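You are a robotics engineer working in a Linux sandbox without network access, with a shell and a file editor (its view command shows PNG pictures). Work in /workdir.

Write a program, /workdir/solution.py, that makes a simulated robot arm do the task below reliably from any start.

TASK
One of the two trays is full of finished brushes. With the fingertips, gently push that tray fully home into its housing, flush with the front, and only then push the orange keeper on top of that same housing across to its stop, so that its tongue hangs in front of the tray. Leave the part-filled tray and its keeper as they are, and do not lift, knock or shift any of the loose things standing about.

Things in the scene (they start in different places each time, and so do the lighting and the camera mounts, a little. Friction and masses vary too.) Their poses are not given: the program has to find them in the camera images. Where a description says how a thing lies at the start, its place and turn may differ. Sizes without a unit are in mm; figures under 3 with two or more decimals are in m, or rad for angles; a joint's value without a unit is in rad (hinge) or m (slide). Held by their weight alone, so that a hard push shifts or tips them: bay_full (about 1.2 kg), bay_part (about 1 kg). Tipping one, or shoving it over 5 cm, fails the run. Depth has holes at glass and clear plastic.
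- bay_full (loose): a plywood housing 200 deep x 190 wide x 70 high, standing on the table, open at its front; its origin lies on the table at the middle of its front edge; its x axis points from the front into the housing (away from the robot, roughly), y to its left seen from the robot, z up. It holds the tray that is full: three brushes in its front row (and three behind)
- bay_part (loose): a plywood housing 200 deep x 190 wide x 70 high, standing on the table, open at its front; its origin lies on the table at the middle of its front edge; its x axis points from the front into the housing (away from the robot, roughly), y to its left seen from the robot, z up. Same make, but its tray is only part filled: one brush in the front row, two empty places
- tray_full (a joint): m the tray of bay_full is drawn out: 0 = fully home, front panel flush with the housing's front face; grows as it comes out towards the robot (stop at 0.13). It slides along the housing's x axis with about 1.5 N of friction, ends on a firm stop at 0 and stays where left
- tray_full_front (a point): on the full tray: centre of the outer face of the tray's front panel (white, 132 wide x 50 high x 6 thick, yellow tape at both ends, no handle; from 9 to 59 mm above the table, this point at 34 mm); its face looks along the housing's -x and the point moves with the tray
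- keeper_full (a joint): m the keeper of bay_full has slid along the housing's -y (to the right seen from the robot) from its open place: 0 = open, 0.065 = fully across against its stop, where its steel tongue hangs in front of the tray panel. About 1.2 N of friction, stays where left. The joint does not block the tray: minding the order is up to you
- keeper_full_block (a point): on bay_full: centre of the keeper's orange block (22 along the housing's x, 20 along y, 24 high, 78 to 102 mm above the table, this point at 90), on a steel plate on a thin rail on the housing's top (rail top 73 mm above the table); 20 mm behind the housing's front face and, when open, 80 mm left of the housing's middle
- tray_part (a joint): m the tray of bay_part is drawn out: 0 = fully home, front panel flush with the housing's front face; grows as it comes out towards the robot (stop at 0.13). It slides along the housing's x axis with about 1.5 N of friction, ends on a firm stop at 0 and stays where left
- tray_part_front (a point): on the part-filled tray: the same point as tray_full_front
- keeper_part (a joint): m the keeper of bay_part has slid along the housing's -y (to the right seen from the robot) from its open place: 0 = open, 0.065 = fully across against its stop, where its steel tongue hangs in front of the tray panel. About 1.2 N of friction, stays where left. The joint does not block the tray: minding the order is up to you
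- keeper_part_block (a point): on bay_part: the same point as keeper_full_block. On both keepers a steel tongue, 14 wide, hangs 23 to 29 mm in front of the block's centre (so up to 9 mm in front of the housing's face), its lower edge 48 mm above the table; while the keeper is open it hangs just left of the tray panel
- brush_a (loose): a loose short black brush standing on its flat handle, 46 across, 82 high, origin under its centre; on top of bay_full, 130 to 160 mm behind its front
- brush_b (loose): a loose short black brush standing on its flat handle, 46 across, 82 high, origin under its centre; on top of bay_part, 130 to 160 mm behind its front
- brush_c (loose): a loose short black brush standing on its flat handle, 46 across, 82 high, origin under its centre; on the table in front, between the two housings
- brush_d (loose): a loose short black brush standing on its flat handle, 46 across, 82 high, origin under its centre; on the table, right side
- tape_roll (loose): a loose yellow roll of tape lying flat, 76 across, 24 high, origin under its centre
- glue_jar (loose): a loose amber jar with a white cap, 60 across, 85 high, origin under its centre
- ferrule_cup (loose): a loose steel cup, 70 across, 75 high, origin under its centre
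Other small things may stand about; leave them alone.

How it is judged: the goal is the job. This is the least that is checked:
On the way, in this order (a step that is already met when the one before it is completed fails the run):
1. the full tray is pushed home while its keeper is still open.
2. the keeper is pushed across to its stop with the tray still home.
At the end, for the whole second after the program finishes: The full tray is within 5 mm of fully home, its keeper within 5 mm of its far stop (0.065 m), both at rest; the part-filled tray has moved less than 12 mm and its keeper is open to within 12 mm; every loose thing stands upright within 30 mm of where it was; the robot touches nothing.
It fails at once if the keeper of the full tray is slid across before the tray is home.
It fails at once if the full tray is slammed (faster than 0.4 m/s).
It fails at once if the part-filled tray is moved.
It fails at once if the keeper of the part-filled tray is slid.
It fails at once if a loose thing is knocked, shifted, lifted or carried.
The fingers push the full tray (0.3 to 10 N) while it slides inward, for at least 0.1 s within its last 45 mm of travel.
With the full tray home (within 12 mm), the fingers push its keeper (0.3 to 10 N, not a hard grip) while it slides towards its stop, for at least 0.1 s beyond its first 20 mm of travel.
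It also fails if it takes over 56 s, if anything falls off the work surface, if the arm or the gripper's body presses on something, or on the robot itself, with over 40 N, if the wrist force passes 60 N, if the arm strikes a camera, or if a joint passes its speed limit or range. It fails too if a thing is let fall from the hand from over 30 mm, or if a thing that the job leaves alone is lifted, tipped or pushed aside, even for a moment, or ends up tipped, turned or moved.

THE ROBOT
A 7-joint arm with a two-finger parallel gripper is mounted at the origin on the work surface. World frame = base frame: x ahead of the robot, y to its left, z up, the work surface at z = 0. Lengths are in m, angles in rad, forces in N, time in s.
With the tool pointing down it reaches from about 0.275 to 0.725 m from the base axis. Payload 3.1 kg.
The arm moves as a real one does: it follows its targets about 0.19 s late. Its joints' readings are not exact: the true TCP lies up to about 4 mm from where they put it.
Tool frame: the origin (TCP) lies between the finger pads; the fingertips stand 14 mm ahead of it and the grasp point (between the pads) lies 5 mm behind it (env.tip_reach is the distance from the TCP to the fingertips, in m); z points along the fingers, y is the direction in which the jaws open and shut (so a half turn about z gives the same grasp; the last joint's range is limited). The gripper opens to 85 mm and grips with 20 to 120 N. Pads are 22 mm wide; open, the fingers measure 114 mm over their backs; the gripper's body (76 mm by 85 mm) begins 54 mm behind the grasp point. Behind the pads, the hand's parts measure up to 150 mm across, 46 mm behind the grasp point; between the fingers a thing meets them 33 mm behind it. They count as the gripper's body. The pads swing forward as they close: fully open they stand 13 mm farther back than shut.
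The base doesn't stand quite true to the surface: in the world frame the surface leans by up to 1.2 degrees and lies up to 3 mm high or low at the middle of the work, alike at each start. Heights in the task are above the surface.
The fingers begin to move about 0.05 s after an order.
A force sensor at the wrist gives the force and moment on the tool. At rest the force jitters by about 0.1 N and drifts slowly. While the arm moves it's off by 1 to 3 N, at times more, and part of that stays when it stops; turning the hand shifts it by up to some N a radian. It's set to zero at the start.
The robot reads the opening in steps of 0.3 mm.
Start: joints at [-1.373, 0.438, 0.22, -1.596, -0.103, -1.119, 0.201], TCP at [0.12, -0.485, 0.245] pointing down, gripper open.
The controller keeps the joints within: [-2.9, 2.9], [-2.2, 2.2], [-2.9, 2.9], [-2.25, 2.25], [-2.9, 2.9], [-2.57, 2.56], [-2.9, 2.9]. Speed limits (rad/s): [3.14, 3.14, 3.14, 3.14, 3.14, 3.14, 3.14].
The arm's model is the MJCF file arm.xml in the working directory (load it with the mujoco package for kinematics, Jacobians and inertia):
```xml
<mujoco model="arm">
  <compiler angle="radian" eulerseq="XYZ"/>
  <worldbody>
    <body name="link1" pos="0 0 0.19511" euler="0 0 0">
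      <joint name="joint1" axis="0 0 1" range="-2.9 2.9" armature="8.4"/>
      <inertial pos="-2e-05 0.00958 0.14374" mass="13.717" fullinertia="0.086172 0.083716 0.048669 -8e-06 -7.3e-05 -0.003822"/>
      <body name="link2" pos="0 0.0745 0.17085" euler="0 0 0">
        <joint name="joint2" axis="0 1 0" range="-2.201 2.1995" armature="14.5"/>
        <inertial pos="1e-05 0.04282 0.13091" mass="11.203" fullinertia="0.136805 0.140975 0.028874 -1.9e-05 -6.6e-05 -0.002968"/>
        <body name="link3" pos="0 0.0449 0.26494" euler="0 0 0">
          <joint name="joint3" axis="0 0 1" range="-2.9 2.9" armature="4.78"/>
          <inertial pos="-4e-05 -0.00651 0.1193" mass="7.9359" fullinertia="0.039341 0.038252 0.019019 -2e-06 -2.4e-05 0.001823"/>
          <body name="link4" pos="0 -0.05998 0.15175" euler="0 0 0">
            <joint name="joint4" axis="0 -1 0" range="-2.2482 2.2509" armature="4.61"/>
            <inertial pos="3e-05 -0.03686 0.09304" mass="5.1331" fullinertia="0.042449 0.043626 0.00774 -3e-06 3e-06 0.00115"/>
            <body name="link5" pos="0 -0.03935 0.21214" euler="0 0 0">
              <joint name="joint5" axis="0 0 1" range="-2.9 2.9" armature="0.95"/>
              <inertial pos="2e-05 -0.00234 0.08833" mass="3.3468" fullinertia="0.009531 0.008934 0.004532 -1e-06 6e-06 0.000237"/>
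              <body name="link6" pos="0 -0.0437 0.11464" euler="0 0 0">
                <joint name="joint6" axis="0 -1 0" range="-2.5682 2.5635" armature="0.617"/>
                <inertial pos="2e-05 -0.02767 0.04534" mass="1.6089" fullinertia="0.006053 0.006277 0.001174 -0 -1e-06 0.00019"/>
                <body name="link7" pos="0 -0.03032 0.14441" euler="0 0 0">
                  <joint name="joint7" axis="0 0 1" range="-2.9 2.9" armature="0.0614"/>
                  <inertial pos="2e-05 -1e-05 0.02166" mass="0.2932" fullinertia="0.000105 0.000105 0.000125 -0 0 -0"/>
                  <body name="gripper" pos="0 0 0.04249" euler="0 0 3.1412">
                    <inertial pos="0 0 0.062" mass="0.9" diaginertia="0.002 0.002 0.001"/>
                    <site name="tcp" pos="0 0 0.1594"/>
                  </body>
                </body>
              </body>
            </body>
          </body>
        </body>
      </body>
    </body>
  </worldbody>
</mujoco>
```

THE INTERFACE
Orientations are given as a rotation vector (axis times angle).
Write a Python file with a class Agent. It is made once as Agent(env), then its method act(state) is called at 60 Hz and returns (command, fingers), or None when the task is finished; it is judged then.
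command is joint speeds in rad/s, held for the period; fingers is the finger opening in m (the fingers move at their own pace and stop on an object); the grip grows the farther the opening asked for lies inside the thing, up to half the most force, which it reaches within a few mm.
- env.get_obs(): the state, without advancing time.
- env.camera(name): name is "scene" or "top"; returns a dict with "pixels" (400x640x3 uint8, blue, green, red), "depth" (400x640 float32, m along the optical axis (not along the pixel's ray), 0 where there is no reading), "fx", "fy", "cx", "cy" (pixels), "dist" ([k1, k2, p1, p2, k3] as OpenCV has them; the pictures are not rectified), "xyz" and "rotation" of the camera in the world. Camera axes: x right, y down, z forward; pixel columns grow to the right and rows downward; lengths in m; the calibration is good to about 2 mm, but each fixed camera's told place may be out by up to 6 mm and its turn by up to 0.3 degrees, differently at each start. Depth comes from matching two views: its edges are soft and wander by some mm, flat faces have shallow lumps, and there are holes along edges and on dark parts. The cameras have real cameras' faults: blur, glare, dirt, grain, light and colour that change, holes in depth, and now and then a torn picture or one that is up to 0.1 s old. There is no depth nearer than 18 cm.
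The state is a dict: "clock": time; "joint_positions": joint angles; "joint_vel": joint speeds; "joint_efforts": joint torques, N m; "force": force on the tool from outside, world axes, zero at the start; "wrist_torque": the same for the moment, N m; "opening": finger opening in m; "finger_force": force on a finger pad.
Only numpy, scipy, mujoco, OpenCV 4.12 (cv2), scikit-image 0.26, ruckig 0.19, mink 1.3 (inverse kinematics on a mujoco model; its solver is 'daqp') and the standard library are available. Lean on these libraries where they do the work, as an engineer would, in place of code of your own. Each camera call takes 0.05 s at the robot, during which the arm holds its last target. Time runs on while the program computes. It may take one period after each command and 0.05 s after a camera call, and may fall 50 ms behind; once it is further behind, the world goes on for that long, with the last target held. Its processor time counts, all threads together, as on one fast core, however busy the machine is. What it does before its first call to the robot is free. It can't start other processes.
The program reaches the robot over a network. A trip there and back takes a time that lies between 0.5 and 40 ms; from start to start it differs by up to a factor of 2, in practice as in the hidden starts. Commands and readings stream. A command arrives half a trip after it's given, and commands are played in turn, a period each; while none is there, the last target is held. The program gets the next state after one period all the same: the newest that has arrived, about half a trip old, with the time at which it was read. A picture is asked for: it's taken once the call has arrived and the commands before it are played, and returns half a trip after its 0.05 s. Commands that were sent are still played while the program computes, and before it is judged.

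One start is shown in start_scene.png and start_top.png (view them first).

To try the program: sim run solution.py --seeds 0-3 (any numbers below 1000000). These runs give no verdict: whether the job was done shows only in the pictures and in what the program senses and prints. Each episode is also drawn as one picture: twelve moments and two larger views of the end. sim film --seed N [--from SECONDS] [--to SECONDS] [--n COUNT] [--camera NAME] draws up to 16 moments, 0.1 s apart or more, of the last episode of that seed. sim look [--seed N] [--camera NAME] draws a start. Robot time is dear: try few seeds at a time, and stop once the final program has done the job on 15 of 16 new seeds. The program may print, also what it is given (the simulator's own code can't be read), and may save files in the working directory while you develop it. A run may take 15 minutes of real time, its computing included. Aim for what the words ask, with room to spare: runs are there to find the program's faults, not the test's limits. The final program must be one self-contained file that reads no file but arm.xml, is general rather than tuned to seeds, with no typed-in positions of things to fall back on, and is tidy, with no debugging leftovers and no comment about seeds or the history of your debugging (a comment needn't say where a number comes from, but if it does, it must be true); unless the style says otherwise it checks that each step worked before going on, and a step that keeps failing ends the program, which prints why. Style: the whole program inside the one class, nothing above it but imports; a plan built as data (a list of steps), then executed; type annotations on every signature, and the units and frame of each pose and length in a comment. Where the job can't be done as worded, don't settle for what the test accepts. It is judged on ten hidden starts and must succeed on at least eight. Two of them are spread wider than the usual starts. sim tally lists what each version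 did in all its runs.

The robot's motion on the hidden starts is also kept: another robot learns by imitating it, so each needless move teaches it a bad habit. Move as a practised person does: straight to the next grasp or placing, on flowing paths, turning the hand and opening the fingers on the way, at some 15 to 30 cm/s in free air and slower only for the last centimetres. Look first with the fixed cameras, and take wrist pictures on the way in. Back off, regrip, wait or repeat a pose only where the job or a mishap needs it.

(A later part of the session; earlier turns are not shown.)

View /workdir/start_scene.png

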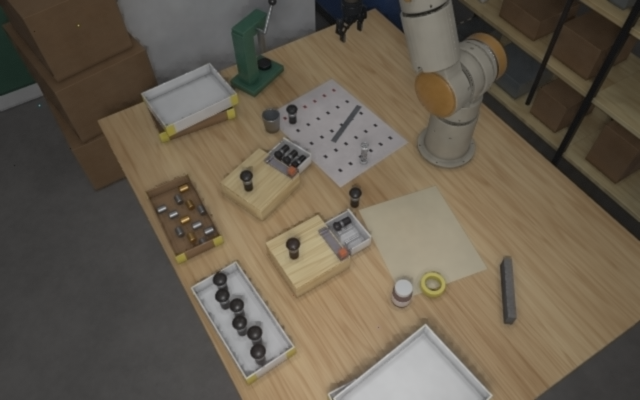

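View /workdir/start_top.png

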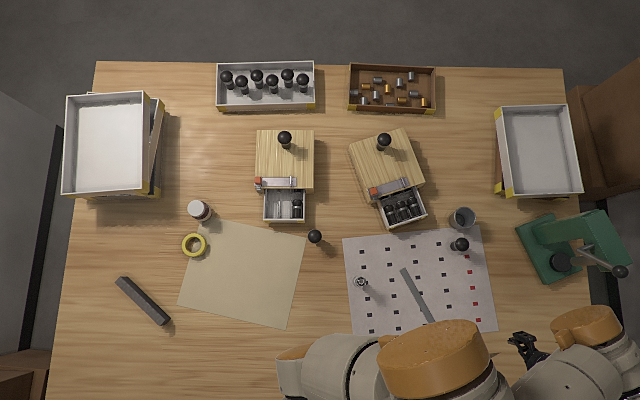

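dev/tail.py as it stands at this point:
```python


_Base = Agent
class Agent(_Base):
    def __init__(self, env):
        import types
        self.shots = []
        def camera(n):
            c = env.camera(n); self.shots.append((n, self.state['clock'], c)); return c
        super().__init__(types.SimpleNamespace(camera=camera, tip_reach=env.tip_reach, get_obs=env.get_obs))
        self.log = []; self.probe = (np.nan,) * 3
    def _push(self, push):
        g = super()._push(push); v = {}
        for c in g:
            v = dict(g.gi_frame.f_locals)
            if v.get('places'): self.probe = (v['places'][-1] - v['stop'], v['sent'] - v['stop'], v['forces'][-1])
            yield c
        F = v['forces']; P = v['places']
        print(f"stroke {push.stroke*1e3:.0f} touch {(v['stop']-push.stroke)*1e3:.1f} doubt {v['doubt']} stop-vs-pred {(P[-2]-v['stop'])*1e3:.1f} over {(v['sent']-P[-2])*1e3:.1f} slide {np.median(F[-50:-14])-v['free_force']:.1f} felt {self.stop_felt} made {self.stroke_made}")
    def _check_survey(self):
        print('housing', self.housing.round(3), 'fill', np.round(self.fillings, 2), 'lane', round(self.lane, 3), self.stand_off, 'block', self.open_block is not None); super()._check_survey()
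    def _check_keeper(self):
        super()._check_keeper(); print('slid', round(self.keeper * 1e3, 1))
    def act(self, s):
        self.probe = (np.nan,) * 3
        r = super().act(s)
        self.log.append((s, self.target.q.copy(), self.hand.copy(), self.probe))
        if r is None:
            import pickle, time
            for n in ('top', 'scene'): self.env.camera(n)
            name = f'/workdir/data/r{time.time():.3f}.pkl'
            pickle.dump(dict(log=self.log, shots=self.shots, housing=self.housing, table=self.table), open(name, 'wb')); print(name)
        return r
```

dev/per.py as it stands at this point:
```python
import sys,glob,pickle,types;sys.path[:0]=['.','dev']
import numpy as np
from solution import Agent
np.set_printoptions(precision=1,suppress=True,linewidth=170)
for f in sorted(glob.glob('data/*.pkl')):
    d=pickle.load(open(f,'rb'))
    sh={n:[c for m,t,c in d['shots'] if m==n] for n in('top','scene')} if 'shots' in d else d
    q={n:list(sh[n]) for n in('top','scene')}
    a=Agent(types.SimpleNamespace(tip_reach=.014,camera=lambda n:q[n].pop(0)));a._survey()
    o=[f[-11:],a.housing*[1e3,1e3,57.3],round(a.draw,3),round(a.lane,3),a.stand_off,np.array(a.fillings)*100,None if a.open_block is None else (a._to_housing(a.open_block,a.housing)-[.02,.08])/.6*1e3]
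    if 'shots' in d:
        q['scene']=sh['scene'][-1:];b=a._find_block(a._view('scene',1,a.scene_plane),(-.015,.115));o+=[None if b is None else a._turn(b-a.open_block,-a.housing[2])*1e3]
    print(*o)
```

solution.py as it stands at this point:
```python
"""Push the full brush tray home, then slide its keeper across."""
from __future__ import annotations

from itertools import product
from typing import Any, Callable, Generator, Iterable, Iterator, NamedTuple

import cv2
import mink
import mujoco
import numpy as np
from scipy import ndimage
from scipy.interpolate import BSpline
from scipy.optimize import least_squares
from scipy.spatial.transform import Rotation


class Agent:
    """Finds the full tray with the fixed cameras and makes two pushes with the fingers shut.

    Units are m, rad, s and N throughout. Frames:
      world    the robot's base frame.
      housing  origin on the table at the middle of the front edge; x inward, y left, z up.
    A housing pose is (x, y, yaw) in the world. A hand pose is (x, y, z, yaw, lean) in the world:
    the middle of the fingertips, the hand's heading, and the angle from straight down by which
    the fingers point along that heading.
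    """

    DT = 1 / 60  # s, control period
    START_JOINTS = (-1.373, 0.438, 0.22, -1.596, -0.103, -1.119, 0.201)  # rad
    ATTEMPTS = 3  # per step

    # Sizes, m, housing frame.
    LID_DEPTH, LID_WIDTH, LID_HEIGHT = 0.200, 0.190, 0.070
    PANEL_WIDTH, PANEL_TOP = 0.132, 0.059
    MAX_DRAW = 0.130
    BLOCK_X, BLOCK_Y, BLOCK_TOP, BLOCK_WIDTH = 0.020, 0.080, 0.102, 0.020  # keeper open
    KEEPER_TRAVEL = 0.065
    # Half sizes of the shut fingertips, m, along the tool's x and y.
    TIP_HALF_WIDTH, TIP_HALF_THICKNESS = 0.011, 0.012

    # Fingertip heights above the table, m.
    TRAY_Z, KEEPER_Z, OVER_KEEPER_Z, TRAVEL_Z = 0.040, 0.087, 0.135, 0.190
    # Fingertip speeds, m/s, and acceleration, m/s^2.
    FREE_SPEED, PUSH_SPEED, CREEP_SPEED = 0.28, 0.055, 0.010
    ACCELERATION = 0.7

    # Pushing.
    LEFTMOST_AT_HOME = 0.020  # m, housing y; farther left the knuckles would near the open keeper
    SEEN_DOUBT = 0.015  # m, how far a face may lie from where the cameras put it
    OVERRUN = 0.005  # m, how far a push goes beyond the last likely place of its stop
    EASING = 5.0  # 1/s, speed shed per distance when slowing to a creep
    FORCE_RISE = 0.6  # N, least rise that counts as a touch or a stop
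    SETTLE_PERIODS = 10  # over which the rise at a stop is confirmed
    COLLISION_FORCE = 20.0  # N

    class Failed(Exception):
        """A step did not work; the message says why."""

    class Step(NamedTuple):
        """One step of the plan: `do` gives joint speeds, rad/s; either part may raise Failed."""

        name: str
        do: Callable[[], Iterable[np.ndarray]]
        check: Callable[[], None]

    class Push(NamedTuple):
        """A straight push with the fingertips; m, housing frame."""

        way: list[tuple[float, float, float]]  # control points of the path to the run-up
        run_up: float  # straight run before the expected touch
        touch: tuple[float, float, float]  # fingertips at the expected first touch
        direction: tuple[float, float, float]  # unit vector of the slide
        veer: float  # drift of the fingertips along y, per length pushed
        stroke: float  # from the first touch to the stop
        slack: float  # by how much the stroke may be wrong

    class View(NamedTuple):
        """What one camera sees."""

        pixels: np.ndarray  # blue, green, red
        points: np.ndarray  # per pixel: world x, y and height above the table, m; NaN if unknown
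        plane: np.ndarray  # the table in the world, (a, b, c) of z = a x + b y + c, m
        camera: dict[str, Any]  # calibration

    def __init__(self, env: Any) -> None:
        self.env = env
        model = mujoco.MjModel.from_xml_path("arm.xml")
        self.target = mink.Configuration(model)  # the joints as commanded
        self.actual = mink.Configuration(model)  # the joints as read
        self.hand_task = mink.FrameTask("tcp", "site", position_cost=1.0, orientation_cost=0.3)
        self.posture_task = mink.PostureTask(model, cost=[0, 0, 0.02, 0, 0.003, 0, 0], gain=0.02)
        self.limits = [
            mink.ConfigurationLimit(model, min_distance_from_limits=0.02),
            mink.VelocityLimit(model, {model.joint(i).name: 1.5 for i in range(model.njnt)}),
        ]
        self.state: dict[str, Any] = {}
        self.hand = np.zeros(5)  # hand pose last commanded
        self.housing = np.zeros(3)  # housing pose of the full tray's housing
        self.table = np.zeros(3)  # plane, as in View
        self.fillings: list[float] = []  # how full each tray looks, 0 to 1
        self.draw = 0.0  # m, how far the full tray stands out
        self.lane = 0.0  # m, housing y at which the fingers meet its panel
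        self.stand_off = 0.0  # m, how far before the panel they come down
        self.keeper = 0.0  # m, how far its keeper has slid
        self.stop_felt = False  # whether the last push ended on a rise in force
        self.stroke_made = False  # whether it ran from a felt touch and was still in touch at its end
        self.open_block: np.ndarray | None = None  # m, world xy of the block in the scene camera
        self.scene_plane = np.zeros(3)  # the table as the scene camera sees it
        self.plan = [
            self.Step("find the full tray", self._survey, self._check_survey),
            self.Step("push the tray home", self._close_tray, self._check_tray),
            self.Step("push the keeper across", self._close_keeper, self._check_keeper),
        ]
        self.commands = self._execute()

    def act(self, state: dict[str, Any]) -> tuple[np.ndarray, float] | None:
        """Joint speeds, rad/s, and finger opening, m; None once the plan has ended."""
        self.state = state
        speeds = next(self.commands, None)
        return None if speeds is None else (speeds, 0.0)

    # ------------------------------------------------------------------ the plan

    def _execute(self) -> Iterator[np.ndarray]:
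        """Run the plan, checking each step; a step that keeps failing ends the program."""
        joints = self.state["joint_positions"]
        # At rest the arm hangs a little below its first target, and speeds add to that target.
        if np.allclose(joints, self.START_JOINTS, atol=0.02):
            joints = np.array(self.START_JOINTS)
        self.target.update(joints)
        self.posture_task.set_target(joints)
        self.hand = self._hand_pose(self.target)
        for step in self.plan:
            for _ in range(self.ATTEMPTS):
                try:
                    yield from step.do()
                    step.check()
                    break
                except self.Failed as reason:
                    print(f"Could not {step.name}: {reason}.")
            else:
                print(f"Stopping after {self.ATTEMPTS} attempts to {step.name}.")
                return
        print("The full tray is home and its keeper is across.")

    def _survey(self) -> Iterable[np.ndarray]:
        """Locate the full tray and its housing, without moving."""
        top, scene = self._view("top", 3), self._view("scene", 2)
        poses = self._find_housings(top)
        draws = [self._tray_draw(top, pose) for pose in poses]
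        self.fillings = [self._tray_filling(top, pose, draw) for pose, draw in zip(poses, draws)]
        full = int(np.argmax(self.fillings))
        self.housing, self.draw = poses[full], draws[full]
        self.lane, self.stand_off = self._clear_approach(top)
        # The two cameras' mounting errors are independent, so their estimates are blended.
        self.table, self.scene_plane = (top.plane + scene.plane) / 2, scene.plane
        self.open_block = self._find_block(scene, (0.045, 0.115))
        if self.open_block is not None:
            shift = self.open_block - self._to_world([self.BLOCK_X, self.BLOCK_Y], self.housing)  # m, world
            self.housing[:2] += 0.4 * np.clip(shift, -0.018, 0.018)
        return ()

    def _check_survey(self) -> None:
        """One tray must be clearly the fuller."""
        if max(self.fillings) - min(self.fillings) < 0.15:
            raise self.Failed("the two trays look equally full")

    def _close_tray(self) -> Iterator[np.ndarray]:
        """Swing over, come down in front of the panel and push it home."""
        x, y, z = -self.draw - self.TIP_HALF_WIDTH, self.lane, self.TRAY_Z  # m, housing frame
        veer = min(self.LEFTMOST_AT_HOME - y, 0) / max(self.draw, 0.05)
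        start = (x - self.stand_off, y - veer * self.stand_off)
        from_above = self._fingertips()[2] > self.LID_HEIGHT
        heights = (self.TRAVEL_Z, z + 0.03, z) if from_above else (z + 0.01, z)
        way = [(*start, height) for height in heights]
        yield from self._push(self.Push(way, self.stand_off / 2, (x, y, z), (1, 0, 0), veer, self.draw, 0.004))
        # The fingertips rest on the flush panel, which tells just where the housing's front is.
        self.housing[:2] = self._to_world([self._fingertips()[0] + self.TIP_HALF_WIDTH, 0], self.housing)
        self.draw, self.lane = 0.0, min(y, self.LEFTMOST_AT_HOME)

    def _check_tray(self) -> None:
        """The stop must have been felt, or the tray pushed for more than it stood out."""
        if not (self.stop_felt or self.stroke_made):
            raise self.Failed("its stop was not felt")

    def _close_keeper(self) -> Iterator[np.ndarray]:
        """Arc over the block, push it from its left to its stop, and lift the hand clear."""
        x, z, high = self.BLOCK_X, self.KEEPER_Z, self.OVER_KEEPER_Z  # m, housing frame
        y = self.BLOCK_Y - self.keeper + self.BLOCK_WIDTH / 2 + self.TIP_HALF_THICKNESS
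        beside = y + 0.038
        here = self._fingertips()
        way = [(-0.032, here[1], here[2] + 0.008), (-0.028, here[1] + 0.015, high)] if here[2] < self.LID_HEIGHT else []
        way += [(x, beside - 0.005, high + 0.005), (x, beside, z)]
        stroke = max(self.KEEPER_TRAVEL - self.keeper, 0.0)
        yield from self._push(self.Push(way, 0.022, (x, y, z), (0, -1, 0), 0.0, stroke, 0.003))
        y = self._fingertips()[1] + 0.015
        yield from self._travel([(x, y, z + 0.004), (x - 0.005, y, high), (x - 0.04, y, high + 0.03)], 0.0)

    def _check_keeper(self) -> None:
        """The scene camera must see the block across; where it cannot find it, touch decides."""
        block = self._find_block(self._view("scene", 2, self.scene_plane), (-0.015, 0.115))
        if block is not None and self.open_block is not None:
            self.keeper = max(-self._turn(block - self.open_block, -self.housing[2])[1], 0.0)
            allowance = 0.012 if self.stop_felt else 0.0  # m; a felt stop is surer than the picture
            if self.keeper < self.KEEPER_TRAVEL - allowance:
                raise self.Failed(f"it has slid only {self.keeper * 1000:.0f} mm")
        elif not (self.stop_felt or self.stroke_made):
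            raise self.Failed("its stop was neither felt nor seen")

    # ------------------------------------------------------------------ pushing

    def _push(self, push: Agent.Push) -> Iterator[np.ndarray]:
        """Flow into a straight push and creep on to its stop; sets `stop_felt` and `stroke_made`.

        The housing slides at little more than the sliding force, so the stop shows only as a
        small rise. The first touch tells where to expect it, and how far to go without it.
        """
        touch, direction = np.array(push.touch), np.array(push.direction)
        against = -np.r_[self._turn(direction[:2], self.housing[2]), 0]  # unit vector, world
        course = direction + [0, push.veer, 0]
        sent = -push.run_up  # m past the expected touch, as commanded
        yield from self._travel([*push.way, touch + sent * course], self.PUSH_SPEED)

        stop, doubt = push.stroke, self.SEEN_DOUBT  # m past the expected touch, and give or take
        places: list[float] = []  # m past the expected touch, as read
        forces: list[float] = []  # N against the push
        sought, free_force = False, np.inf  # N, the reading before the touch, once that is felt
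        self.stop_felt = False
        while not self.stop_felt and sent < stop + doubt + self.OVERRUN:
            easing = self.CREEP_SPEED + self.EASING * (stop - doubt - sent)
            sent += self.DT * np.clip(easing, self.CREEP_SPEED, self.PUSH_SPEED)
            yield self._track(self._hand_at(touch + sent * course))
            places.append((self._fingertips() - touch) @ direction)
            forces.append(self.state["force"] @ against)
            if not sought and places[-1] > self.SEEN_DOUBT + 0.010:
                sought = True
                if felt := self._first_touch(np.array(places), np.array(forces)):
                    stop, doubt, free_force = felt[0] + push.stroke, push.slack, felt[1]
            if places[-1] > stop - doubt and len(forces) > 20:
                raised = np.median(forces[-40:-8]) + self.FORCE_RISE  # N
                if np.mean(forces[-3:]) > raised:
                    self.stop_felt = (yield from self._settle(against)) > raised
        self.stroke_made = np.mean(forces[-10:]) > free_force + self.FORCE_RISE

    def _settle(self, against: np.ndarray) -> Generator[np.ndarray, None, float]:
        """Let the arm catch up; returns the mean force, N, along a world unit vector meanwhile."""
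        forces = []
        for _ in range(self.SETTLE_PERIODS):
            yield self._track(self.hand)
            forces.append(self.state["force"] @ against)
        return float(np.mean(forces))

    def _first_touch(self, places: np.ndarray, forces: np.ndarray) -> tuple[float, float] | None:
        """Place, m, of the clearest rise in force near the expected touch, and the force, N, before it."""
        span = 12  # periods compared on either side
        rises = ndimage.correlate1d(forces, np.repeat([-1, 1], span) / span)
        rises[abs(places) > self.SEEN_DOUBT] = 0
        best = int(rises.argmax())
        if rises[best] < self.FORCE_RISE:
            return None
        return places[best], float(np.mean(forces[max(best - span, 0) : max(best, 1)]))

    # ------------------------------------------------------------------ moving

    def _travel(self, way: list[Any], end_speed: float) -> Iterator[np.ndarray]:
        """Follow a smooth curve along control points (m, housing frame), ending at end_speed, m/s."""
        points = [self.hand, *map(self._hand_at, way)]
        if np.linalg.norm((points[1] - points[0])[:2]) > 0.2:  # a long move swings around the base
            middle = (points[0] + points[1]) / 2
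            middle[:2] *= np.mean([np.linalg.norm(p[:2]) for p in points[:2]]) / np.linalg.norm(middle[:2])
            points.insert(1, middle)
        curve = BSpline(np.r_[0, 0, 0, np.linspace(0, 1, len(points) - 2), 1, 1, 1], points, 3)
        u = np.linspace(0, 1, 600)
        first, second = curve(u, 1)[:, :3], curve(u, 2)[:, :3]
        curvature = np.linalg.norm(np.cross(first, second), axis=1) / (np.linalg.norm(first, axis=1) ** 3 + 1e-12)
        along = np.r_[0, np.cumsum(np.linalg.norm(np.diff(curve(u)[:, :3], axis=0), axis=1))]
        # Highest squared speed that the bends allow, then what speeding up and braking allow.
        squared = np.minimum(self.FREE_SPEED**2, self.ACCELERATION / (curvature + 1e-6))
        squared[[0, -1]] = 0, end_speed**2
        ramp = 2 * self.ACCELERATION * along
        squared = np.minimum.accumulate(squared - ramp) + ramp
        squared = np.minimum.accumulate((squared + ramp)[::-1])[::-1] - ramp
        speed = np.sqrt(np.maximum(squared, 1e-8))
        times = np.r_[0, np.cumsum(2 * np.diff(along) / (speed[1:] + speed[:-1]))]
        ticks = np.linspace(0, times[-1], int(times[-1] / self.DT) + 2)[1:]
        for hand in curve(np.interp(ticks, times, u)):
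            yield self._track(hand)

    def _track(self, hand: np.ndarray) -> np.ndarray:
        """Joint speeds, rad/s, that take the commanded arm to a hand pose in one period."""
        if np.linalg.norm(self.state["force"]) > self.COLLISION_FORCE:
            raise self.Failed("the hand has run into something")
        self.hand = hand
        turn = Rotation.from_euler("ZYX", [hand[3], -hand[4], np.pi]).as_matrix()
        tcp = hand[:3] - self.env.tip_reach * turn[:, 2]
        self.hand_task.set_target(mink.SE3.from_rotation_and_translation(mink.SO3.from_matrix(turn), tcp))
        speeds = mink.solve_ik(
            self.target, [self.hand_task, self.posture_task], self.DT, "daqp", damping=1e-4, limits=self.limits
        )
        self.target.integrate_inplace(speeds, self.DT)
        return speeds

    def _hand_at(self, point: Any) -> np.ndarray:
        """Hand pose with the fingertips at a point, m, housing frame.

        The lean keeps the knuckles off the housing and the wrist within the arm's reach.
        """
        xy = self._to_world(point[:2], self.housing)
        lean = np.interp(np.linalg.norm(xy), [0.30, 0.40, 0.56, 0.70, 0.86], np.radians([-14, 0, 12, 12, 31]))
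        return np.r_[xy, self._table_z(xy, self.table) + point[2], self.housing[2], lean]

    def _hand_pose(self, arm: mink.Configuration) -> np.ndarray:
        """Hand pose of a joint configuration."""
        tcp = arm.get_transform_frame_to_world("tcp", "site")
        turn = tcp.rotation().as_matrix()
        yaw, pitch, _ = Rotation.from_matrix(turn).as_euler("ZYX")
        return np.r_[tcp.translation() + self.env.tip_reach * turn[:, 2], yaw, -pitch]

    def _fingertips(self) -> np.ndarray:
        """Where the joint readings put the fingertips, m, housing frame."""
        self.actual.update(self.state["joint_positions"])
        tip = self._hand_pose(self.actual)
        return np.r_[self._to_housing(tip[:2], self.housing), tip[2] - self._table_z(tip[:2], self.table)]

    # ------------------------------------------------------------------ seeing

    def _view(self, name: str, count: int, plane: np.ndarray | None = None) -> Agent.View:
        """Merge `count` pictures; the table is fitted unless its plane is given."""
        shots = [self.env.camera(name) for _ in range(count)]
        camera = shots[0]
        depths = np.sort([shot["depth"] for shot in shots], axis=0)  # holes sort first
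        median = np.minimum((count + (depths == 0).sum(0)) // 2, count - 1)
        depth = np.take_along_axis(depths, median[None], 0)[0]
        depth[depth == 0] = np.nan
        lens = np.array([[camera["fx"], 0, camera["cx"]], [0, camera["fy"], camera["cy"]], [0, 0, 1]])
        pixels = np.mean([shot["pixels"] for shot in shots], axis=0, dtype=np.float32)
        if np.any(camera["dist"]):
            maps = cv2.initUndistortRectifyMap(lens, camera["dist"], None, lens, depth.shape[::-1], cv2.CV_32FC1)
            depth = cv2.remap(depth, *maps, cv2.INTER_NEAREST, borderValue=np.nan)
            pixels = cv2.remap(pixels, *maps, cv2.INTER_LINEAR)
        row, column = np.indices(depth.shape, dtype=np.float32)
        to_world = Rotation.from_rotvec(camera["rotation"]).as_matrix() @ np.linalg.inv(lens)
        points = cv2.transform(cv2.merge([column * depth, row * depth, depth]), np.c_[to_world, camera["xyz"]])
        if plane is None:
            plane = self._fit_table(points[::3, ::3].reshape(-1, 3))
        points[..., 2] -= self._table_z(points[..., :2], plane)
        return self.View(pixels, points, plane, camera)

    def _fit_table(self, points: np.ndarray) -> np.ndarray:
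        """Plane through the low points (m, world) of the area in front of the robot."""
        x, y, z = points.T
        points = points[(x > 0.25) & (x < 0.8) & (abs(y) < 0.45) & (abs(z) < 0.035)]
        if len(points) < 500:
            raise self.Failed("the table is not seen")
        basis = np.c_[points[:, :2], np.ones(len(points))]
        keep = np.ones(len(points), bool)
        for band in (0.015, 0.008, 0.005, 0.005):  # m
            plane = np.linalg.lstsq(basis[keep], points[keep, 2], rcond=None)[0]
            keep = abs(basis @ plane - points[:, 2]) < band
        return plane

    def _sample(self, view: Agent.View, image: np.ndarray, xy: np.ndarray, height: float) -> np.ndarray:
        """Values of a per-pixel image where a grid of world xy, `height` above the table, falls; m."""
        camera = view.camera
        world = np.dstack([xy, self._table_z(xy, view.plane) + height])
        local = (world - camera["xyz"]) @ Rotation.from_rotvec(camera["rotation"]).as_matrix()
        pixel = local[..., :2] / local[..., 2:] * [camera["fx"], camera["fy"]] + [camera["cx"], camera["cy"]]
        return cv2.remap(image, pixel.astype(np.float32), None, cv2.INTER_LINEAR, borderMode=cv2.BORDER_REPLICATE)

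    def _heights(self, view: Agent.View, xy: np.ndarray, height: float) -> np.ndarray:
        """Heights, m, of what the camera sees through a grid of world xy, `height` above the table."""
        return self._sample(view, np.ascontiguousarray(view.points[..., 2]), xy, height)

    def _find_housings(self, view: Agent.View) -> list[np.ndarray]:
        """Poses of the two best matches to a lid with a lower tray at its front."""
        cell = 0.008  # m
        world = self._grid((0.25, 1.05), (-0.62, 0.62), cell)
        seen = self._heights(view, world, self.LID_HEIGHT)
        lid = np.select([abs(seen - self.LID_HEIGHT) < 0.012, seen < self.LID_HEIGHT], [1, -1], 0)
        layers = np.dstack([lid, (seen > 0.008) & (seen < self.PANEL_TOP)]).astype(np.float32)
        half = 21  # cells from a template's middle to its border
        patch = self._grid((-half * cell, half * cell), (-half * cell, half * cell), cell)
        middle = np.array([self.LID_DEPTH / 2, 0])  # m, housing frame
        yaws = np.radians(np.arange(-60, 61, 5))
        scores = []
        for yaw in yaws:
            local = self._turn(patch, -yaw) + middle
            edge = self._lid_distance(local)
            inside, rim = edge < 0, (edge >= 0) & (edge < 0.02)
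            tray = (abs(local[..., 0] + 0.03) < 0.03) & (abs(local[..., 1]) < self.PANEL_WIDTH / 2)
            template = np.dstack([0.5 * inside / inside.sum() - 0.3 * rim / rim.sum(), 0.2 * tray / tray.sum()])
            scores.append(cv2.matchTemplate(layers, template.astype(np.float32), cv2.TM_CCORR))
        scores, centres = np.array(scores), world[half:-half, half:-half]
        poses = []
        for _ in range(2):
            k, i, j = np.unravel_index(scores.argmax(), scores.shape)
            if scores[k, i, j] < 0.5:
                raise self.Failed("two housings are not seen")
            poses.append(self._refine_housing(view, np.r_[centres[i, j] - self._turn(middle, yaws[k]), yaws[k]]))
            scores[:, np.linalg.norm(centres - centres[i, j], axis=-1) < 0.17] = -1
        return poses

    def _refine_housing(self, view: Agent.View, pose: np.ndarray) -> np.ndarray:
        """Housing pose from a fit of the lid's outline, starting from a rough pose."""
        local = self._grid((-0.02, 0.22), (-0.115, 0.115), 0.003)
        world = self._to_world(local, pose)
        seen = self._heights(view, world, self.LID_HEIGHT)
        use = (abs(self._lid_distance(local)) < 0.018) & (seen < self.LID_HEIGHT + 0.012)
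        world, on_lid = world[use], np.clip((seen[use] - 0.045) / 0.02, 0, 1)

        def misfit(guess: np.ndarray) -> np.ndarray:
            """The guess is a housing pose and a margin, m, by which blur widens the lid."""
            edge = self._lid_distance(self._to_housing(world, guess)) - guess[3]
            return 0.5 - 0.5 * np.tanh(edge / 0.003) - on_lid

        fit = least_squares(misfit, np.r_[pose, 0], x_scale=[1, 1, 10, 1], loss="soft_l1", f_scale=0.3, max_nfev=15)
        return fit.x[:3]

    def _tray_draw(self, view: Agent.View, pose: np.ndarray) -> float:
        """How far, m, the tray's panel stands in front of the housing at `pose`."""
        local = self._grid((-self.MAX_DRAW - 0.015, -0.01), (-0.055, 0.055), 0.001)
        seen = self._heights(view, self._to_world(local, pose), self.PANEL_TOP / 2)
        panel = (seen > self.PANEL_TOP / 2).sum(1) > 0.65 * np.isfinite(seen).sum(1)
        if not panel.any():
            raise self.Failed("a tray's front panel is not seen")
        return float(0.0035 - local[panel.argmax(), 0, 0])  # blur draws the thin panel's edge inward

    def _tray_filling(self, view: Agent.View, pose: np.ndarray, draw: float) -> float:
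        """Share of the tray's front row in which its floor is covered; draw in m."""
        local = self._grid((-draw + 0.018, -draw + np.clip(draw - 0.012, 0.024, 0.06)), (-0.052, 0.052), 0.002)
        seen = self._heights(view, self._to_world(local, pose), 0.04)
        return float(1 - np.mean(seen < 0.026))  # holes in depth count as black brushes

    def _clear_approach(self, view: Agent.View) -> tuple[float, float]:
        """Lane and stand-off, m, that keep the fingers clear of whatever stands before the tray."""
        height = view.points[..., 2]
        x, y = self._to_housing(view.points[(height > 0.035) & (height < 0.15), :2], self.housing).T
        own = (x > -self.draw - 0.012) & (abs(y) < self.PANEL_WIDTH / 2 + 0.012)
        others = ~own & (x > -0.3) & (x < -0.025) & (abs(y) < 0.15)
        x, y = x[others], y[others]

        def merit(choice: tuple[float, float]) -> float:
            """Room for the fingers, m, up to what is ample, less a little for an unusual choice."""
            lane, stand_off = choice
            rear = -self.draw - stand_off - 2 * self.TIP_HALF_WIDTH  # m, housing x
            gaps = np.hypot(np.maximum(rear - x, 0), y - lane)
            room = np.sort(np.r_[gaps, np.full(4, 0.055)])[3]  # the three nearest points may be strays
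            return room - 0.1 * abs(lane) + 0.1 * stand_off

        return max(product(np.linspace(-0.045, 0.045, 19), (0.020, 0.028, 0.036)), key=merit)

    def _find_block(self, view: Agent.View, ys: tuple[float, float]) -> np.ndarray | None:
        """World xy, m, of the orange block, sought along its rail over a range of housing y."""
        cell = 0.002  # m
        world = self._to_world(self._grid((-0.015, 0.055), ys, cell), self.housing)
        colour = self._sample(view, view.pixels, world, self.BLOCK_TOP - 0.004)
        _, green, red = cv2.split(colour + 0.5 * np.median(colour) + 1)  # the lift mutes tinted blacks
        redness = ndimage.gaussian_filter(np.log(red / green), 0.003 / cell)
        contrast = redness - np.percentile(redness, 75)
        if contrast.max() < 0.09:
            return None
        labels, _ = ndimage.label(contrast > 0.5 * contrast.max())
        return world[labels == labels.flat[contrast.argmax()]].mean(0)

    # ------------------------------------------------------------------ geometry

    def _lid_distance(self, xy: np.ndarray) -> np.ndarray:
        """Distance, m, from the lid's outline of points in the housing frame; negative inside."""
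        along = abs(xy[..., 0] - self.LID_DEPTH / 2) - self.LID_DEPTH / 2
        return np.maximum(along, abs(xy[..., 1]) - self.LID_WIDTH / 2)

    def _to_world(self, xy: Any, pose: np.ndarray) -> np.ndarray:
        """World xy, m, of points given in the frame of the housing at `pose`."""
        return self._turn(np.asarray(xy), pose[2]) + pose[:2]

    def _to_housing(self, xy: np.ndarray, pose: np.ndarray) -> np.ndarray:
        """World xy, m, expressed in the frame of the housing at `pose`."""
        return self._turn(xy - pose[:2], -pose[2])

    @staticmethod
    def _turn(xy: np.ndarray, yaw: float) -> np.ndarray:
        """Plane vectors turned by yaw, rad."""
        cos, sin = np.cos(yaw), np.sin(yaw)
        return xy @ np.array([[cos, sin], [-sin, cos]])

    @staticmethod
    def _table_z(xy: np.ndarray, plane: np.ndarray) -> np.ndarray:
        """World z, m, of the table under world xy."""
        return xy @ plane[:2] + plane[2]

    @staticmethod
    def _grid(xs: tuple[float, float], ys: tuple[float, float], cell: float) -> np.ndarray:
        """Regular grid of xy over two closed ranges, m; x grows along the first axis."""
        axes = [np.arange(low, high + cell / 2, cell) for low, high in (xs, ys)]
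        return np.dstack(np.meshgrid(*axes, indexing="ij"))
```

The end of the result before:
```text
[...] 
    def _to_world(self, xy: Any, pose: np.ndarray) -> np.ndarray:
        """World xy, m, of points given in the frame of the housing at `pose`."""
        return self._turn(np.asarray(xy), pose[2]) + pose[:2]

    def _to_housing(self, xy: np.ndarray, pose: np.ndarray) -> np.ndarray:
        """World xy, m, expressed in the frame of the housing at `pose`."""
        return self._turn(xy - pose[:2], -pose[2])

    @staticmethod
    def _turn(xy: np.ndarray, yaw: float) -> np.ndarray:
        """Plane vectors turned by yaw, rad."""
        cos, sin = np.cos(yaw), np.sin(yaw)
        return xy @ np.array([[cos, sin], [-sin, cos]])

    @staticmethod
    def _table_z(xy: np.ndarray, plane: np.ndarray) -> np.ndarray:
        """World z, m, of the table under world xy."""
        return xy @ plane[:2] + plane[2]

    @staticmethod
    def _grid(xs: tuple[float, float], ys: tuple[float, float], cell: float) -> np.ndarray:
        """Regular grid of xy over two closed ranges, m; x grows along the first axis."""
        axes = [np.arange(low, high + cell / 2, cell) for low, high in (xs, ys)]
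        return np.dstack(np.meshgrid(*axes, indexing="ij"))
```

```bash
cd /workdir; python - <<'E'
s=open('solution.py').read()
def rep(a,b):
    global s
    assert s.count(a)==1,a
    s=s.replace(a,b)
def between(a,b,new):
    global s
    i=s.index(a);j=s.index(b,i);s=s[:i]+new+s[j:]
between('    A housing pose is','    """\n\n    DT','''    A housing pose is (x, y, yaw) in the world. A hand pose is (x, y, z, yaw, lean, spin) in the
    world: the middle of the fingertips, a heading, the angle from straight down by which the
    fingers point along that heading, and the hand's turn about its fingers (at 0 the jaws open
    across the heading).
''')
rep('''0.011, 0.012
''','''0.011, 0.012
    # Envelope of the shut hand, m: distance from the fingertips, half size along tool x, along y.
    ENVELOPE = np.array([[0, 0.011, 0.012], [0.030, 0.012, 0.016], [0.065, 0.022, 0.065], [0.073, 0.040, 0.065]])
    AMPLE_ROOM = 0.020  # m, around the envelope
''')
rep('''    ACCELERATION = 0.7
''','''    ACCELERATION = 0.7
    SPIN_SPEED, JOINT_SPEED = 1.4, 2.0  # rad/s, at most
''')
rep("name: 1.5 for","name: self.JOINT_SPEED for")
rep("np.zeros(5)  # hand pose last commanded\n","np.zeros(6)  # hand pose last commanded\n        self.spin = 0.0  # rad, the spin wanted for the present push\n")
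between("        self.lane = 0.0  #","        self.keeper = 0.0","        self.obstacles = np.zeros((0, 3))  # m, housing frame: points on the things standing about\n")
rep("self.lane, self.stand_off = self._clear_approach(top)","self.obstacles = self._find_obstacles(top)")
between("    def _close_tray","        # The fingertips rest",'''    def _close_tray(self) -> Iterator[np.ndarray]:
        """Swing over, come down in front of the panel and push it home."""
        x, z = -self.draw - self.TIP_HALF_WIDTH, self.TRAY_Z  # m, housing frame

        def merit(choice: tuple[float, float]) -> float:
            """Worth, m, of meeting the panel at housing y after coming down a gap, m, before it."""
            y, gap = choice
            room = min(self._room((x + ahead, y, z), 0.0) for ahead in (-gap, 0.0, 0.03))
            return room - 0.1 * abs(y) + 0.1 * gap

        y, gap = max(product(np.linspace(-0.045, 0.045, 7), (0.020, 0.036)), key=merit)
        veer = min(self.LEFTMOST_AT_HOME - y, 0) / max(self.draw, 0.05)
        from_above = self._fingertips()[2] > self.LID_HEIGHT
        heights = (self.TRAVEL_Z, z + 0.03, z) if from_above else (z + 0.01, z)
        way = [(x - gap, y - veer * gap, height) for height in heights]
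        yield from self._push(self.Push(way, 0.5 * gap, (x, y, z), (1, 0, 0), veer, self.draw, 0.004))
''')
rep("self.draw, self.lane = 0.0, min(y, self.LEFTMOST_AT_HOME)","self.draw = 0.0")
between("        x, z, high = self.BLOCK_X","        y = self._fingertips()[1] + 0.015",'''        y = self.BLOCK_Y - self.keeper + self.BLOCK_WIDTH / 2 + self.TIP_HALF_THICKNESS  # m, housing frame
        z, high = self.KEEPER_Z, self.OVER_KEEPER_Z

        def merit(choice: tuple[float, float, float]) -> float:
            """Worth, m, of coming down at housing x, a gap, m, left of the block, with a spin, rad."""
            x, gap, spin = choice
            room = min(self._room((x, y + left, z), spin) for left in (gap, 0.0))
            return room - 0.3 * abs(x - self.BLOCK_X) + 0.15 * gap - 0.004 * abs(spin - self.spin)

        xs = (self.BLOCK_X, self.BLOCK_X + 0.006)
        x, gap, self.spin = max(product(xs, (0.020, 0.028, 0.038), (0.0, np.pi / 2)), key=merit)
        way = [(x, y + gap, high + 0.005), (x, y + gap, z)]
        _, y_now, z_now = self._fingertips()
        if z_now < self.LID_HEIGHT:  # still on the panel: leave it first
            way = [(-0.032, y_now, z_now + 0.008), (-0.028, y_now + 0.015, high), *way]
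        stroke = max(self.KEEPER_TRAVEL - self.keeper, 0.0)
        yield from self._push(self.Push(way, 0.6 * gap, (x, y, z), (0, -1, 0), 0.0, stroke, 0.003))
''')
rep('''        points = [self.hand, *map(self._hand_at, way)]
''','''        points = [self.hand, *map(self._hand_at, way)]
        if len(points) > 4:  # any spin is made in the middle of the path, clear of things
            points[1][5], points[2][5] = self.hand[5], (self.hand[5] + self.spin) / 2
''')
between("        first, second = curve","        along = ",'''        first, second = curve(u, 1)[:, :3], curve(u, 2)[:, :3]
        pace = np.linalg.norm(first, axis=1) + 1e-6  # m per unit of u
        curvature = np.linalg.norm(np.cross(first, second), axis=1) / pace**3  # 1/m
        twist = abs(curve(u, 1)[:, 5]) / pace  # rad/m
''')
rep('''        # Highest squared speed that the bends allow, then what speeding up and braking allow.
        squared = np.minimum(self.FREE_SPEED**2, self.ACCELERATION / (curvature + 1e-6))
''','''        # Highest squared speed that bends and spin allow, then what speeding up and braking allow.
        squared = np.minimum(self.FREE_SPEED, self.SPIN_SPEED / (twist + 1e-6)) ** 2
        squared = np.minimum(squared, self.ACCELERATION / (curvature + 1e-6))
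''')
rep('''turn = Rotation.from_euler("ZYX", [hand[3], -hand[4], np.pi]).as_matrix()''','''turn = Rotation.from_euler("ZYZ", [hand[3], np.pi - hand[4], np.pi + hand[5]]).as_matrix()''')
rep("self.housing[2], lean]","self.housing[2], lean, self.spin]")
rep('''        """Hand pose of a joint configuration."""''','''        """Hand pose of a joint configuration, with any spin counted into the heading."""''')
rep("yaw, -pitch]","yaw, -pitch, 0.0]")
rep('''    def _hand_pose(self''','''    def _room(self, tip: tuple[float, float, float], spin: float) -> float:
        """Sideways room, m, up to ample, round the hand with its tips at `tip`, m, housing frame."""
        x, y, up = (self.obstacles - tip + [0, 0, 0.010]).T  # heights are given a margin
        x = x + up * np.tan(self._hand_at(tip)[4])
        across = abs(self._turn(np.c_[x, y], spin))
        halves = np.transpose([np.interp(up, self.ENVELOPE[:, 0], self.ENVELOPE[:, k]) for k in (1, 2)])
        gaps = (across - halves).max(1)[up > 0]
        return float(np.sort(np.r_[gaps, np.full(4, self.AMPLE_ROOM)])[3])  # three points may be strays

    def _hand_pose(self''')
between("    def _clear_approach","    def _find_block",'''    def _find_obstacles(self, view: Agent.View) -> np.ndarray:
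        """Raised points, m, housing frame, near the housing but not on it, its tray or its keeper."""
        points = view.points[(view.points[..., 2] > 0.03) & (view.points[..., 2] < 0.2)]
        xy, height = self._to_housing(points[:, :2], self.housing), points[:, 2]
        x, y = xy.T
        blur = 0.012  # m
        on_tray = (x > -self.draw - blur) & (x < 0) & (abs(y) < self.PANEL_WIDTH / 2 + blur)
        on_housing = (self._lid_distance(xy) < blur) & (height < self.BLOCK_TOP + blur)
        near = (x > -0.3) & (x < 0.15) & (y > -0.15) & (y < 0.25)
        return np.c_[xy, height][near & ~on_tray & ~on_housing]

''')
open('solution.py','w').write(s)
t=open('dev/tail.py').read()
t=t.replace(", 'lane', round(self.lane, 3), self.stand_off","")
t=t.replace("        g = super()._push","        print('  push at', np.round(push.touch,3), 'run_up', round(push.run_up,3), 'spin', round(self.spin,2), 'room', round(self._room(push.way[-1], self.spin),3))\n        g = super()._push")
open('dev/tail.py','w').write(t)
E
cat > dev/room.py <<'E'
import sys,glob,pickle,types,time;sys.path[:0]=['.','dev']
import numpy as np
from scipy.spatial.transform import Rotation as R
from solution import Agent
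assert np.allclose(R.from_euler("ZYZ",[.3,np.pi-.2,np.pi]).as_matrix(),R.from_euler("ZYX",[.3,-.2,np.pi]).as_matrix())
seen=[]
for f in sorted(glob.glob('data/*.pkl')):
  d=pickle.load(open(f,'rb'))
  sh={n:[c for m,t,c in d['shots'] if m==n] for n in('top','scene')} if 'shots' in d else d
  key=tuple(sh['top'][0]['xyz'].round(4))
  if key in seen: continue
  seen.append(key)
  for sg in(1,-1):
    q={n:list(sh[n]) for n in('top','scene')};o=[]
    class A(Agent):
        def _tray_filling(s,*a): return sg*super()._tray_filling(*a)
        def _push(s,p):
            o.append((np.round(np.array(p.touch[:2])*1e3).tolist(),round(p.run_up*1e3),round(s.spin,1),round(s._room(p.way[-1],s.spin)*1e3),f'{(time.process_time()-t0)*1e3:.0f}ms'));yield 0
    a=A(types.SimpleNamespace(tip_reach=.014,camera=lambda n:q[n].pop(0)));a._survey();a.state={'joint_positions':np.array(a.START_JOINTS)}
    t0=time.process_time();next(a._close_tray());t0=time.process_time();next(a._close_keeper())
    print(f[-11:],sg,a.housing.round(2),o,'default keeper room',round(a._room((.02,.14,.087),0)*1e3))
E
python dev/room.py
```

```text
813.083.pkl 1 [0.62 0.15 0.15] [([-102.0, 0.0], 18, 0.0, 20, '9ms'), ([20.0, 102.0], 23, 0.0, 20, '4ms')] default keeper room 20
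813.083.pkl -1 [ 0.65 -0.2  -0.15] [([-104.0, 0.0], 18, 0.0, 20, '8ms'), ([20.0, 102.0], 23, 0.0, 20, '4ms')] default keeper room 20
813.591.pkl 1 [ 0.64 -0.22  0.24] [([-93.0, 0.0], 18, 0.0, 20, '15ms'), ([20.0, 102.0], 23, 0.0, 20, '7ms')] default keeper room 20
813.591.pkl -1 [0.65 0.07 0.02] [([-111.0, 15.0], 18, 0.0, 20, '12ms'), ([20.0, 102.0], 23, 0.0, 20, '7ms')] default keeper room 20
813.680.pkl 1 [ 0.52 -0.11  0.25] [([-82.0, 0.0], 18, 0.0, 20, '11ms'), ([20.0, 102.0], 23, 0.0, 20, '7ms')] default keeper room 20
813.680.pkl -1 [ 0.52  0.3  -0.12] [([-104.0, 0.0], 18, 0.0, 20, '11ms'), ([20.0, 102.0], 23, 0.0, 20, '6ms')] default keeper room 20
813.867.pkl 1 [ 0.52  0.22 -0.2 ] [([-100.0, 0.0], 18, 0.0, 20, '10ms'), ([20.0, 102.0], 23, 0.0, 20, '5ms')] default keeper room 20
813.867.pkl -1 [ 0.54 -0.08  0.15] [([-116.0, 0.0], 18, 0.0, 20, '19ms'), ([20.0, 102.0], 23, 0.0, 20, '11ms')] default keeper room 20
826.842.pkl 1 [ 0.51 -0.13  0.04] [([-112.0, 0.0], 18, 0.0, 20, '15ms'), ([20.0, 102.0], 23, 0.0, 20, '8ms')] default keeper room 20
826.842.pkl -1 [ 0.61  0.14 -0.11] [([-95.0, 0.0], 18, 0.0, 20, '10ms'), ([20.0, 102.0], 23, 0.0, 20, '20ms')] default keeper room 20
827.910.pkl 1 [0.59 0.13 0.22] [([-100.0, 0.0], 18, 0.0, 20, '12ms'), ([20.0, 102.0], 23, 0.0, 20, '8ms')] default keeper room 20
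827.910.pkl -1 [ 0.57 -0.25 -0.46] [([-110.0, 0.0], 18, 0.0, 20, '13ms'), ([20.0, 102.0], 23, 0.0, 20, '7ms')] default keeper room 20
828.098.pkl 1 [ 0.57  0.19 -0.25] [([-118.0, 0.0], 18, 0.0, 20, '10ms'), ([20.0, 102.0], 23, 0.0, 20, '7ms')] default keeper room 20
828.098.pkl -1 [ 0.57 -0.11 -0.02] [([-90.0, 0.0], 18, 0.0, 20, '17ms'), ([20.0, 102.0], 23, 0.0, 20, '8ms')] default keeper room 20
830.902.pkl 1 [ 0.61 -0.08 -0.31] [([-93.0, 0.0], 10, 0.0, 20, '9ms'), ([20.0, 102.0], 23, 0.0, 20, '5ms')] default keeper room 20
830.902.pkl -1 [0.61 0.2  0.4 ] [([-81.0, 0.0], 18, 0.0, 20, '12ms'), ([20.0, 102.0], 23, 0.0, 20, '7ms')] default keeper room 20
927.880.pkl 1 [ 0.52 -0.07  0.44] [([-85.0, 0.0], 18, 0.0, 20, '15ms'), ([20.0, 102.0], 23, 0.0, 20, '9ms')] default keeper room 20
927.880.pkl -1 [ 0.55  0.24 -0.12] [([-117.0, 0.0], 18, 0.0, 20, '13ms'), ([20.0, 102.0], 23, 0.0, 20, '7ms')] default keeper room 20
930.261.pkl 1 [0.55 0.2  0.29] [([-101.0, 0.0], 18, 0.0, 20, '12ms'), ([20.0, 102.0], 23, 0.0, 20, '7ms')] default keeper room 20
930.261.pkl -1 [ 0.58 -0.19 -0.26] [([-108.0, 0.0], 18, 0.0, 20, '7ms'), ([20.0, 102.0], 23, 0.0, 20, '4ms')] default keeper room 20
930.886.pkl 1 [ 0.62  0.15 -0.06] [([-88.0, 0.0], 18, 0.0, 20, '6ms'), ([20.0, 102.0], 23, 0.0, 20, '4ms')] default keeper room 20
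930.886.pkl -1 [ 0.56 -0.15 -0.17] [([-94.0, 0.0], 18, 0.0, 20, '12ms'), ([20.0, 102.0], 23, 0.0, 20, '7ms')] default keeper room 20
961.348.pkl 1 [ 0.65 -0.12  0.24] [([-83.0, 0.0], 18, 0.0, 20, '9ms'), ([20.0, 102.0], 23, 0.0, 20, '6ms')] default keeper room 20
961.348.pkl -1 [ 0.59  0.26 -0.03] [([-120.0, 0.0], 18, 0.0, 20, '11ms'), ([20.0, 102.0], 17, 0.0, 19, '7ms')] default keeper room 12
964.480.pkl 1 [ 0.55  0.24 -0.42] [([-106.0, 0.0], 18, 0.0, 20, '10ms'), ([20.0, 102.0], 23, 0.0, 20, '6ms')] default keeper room 20
964.480.pkl -1 [ 0.52 -0.17 -0.52] [([-87.0, 0.0], 18, 0.0, 20, '10ms'), ([20.0, 102.0], 23, 0.0, 20, '6ms')] default keeper room 20
```

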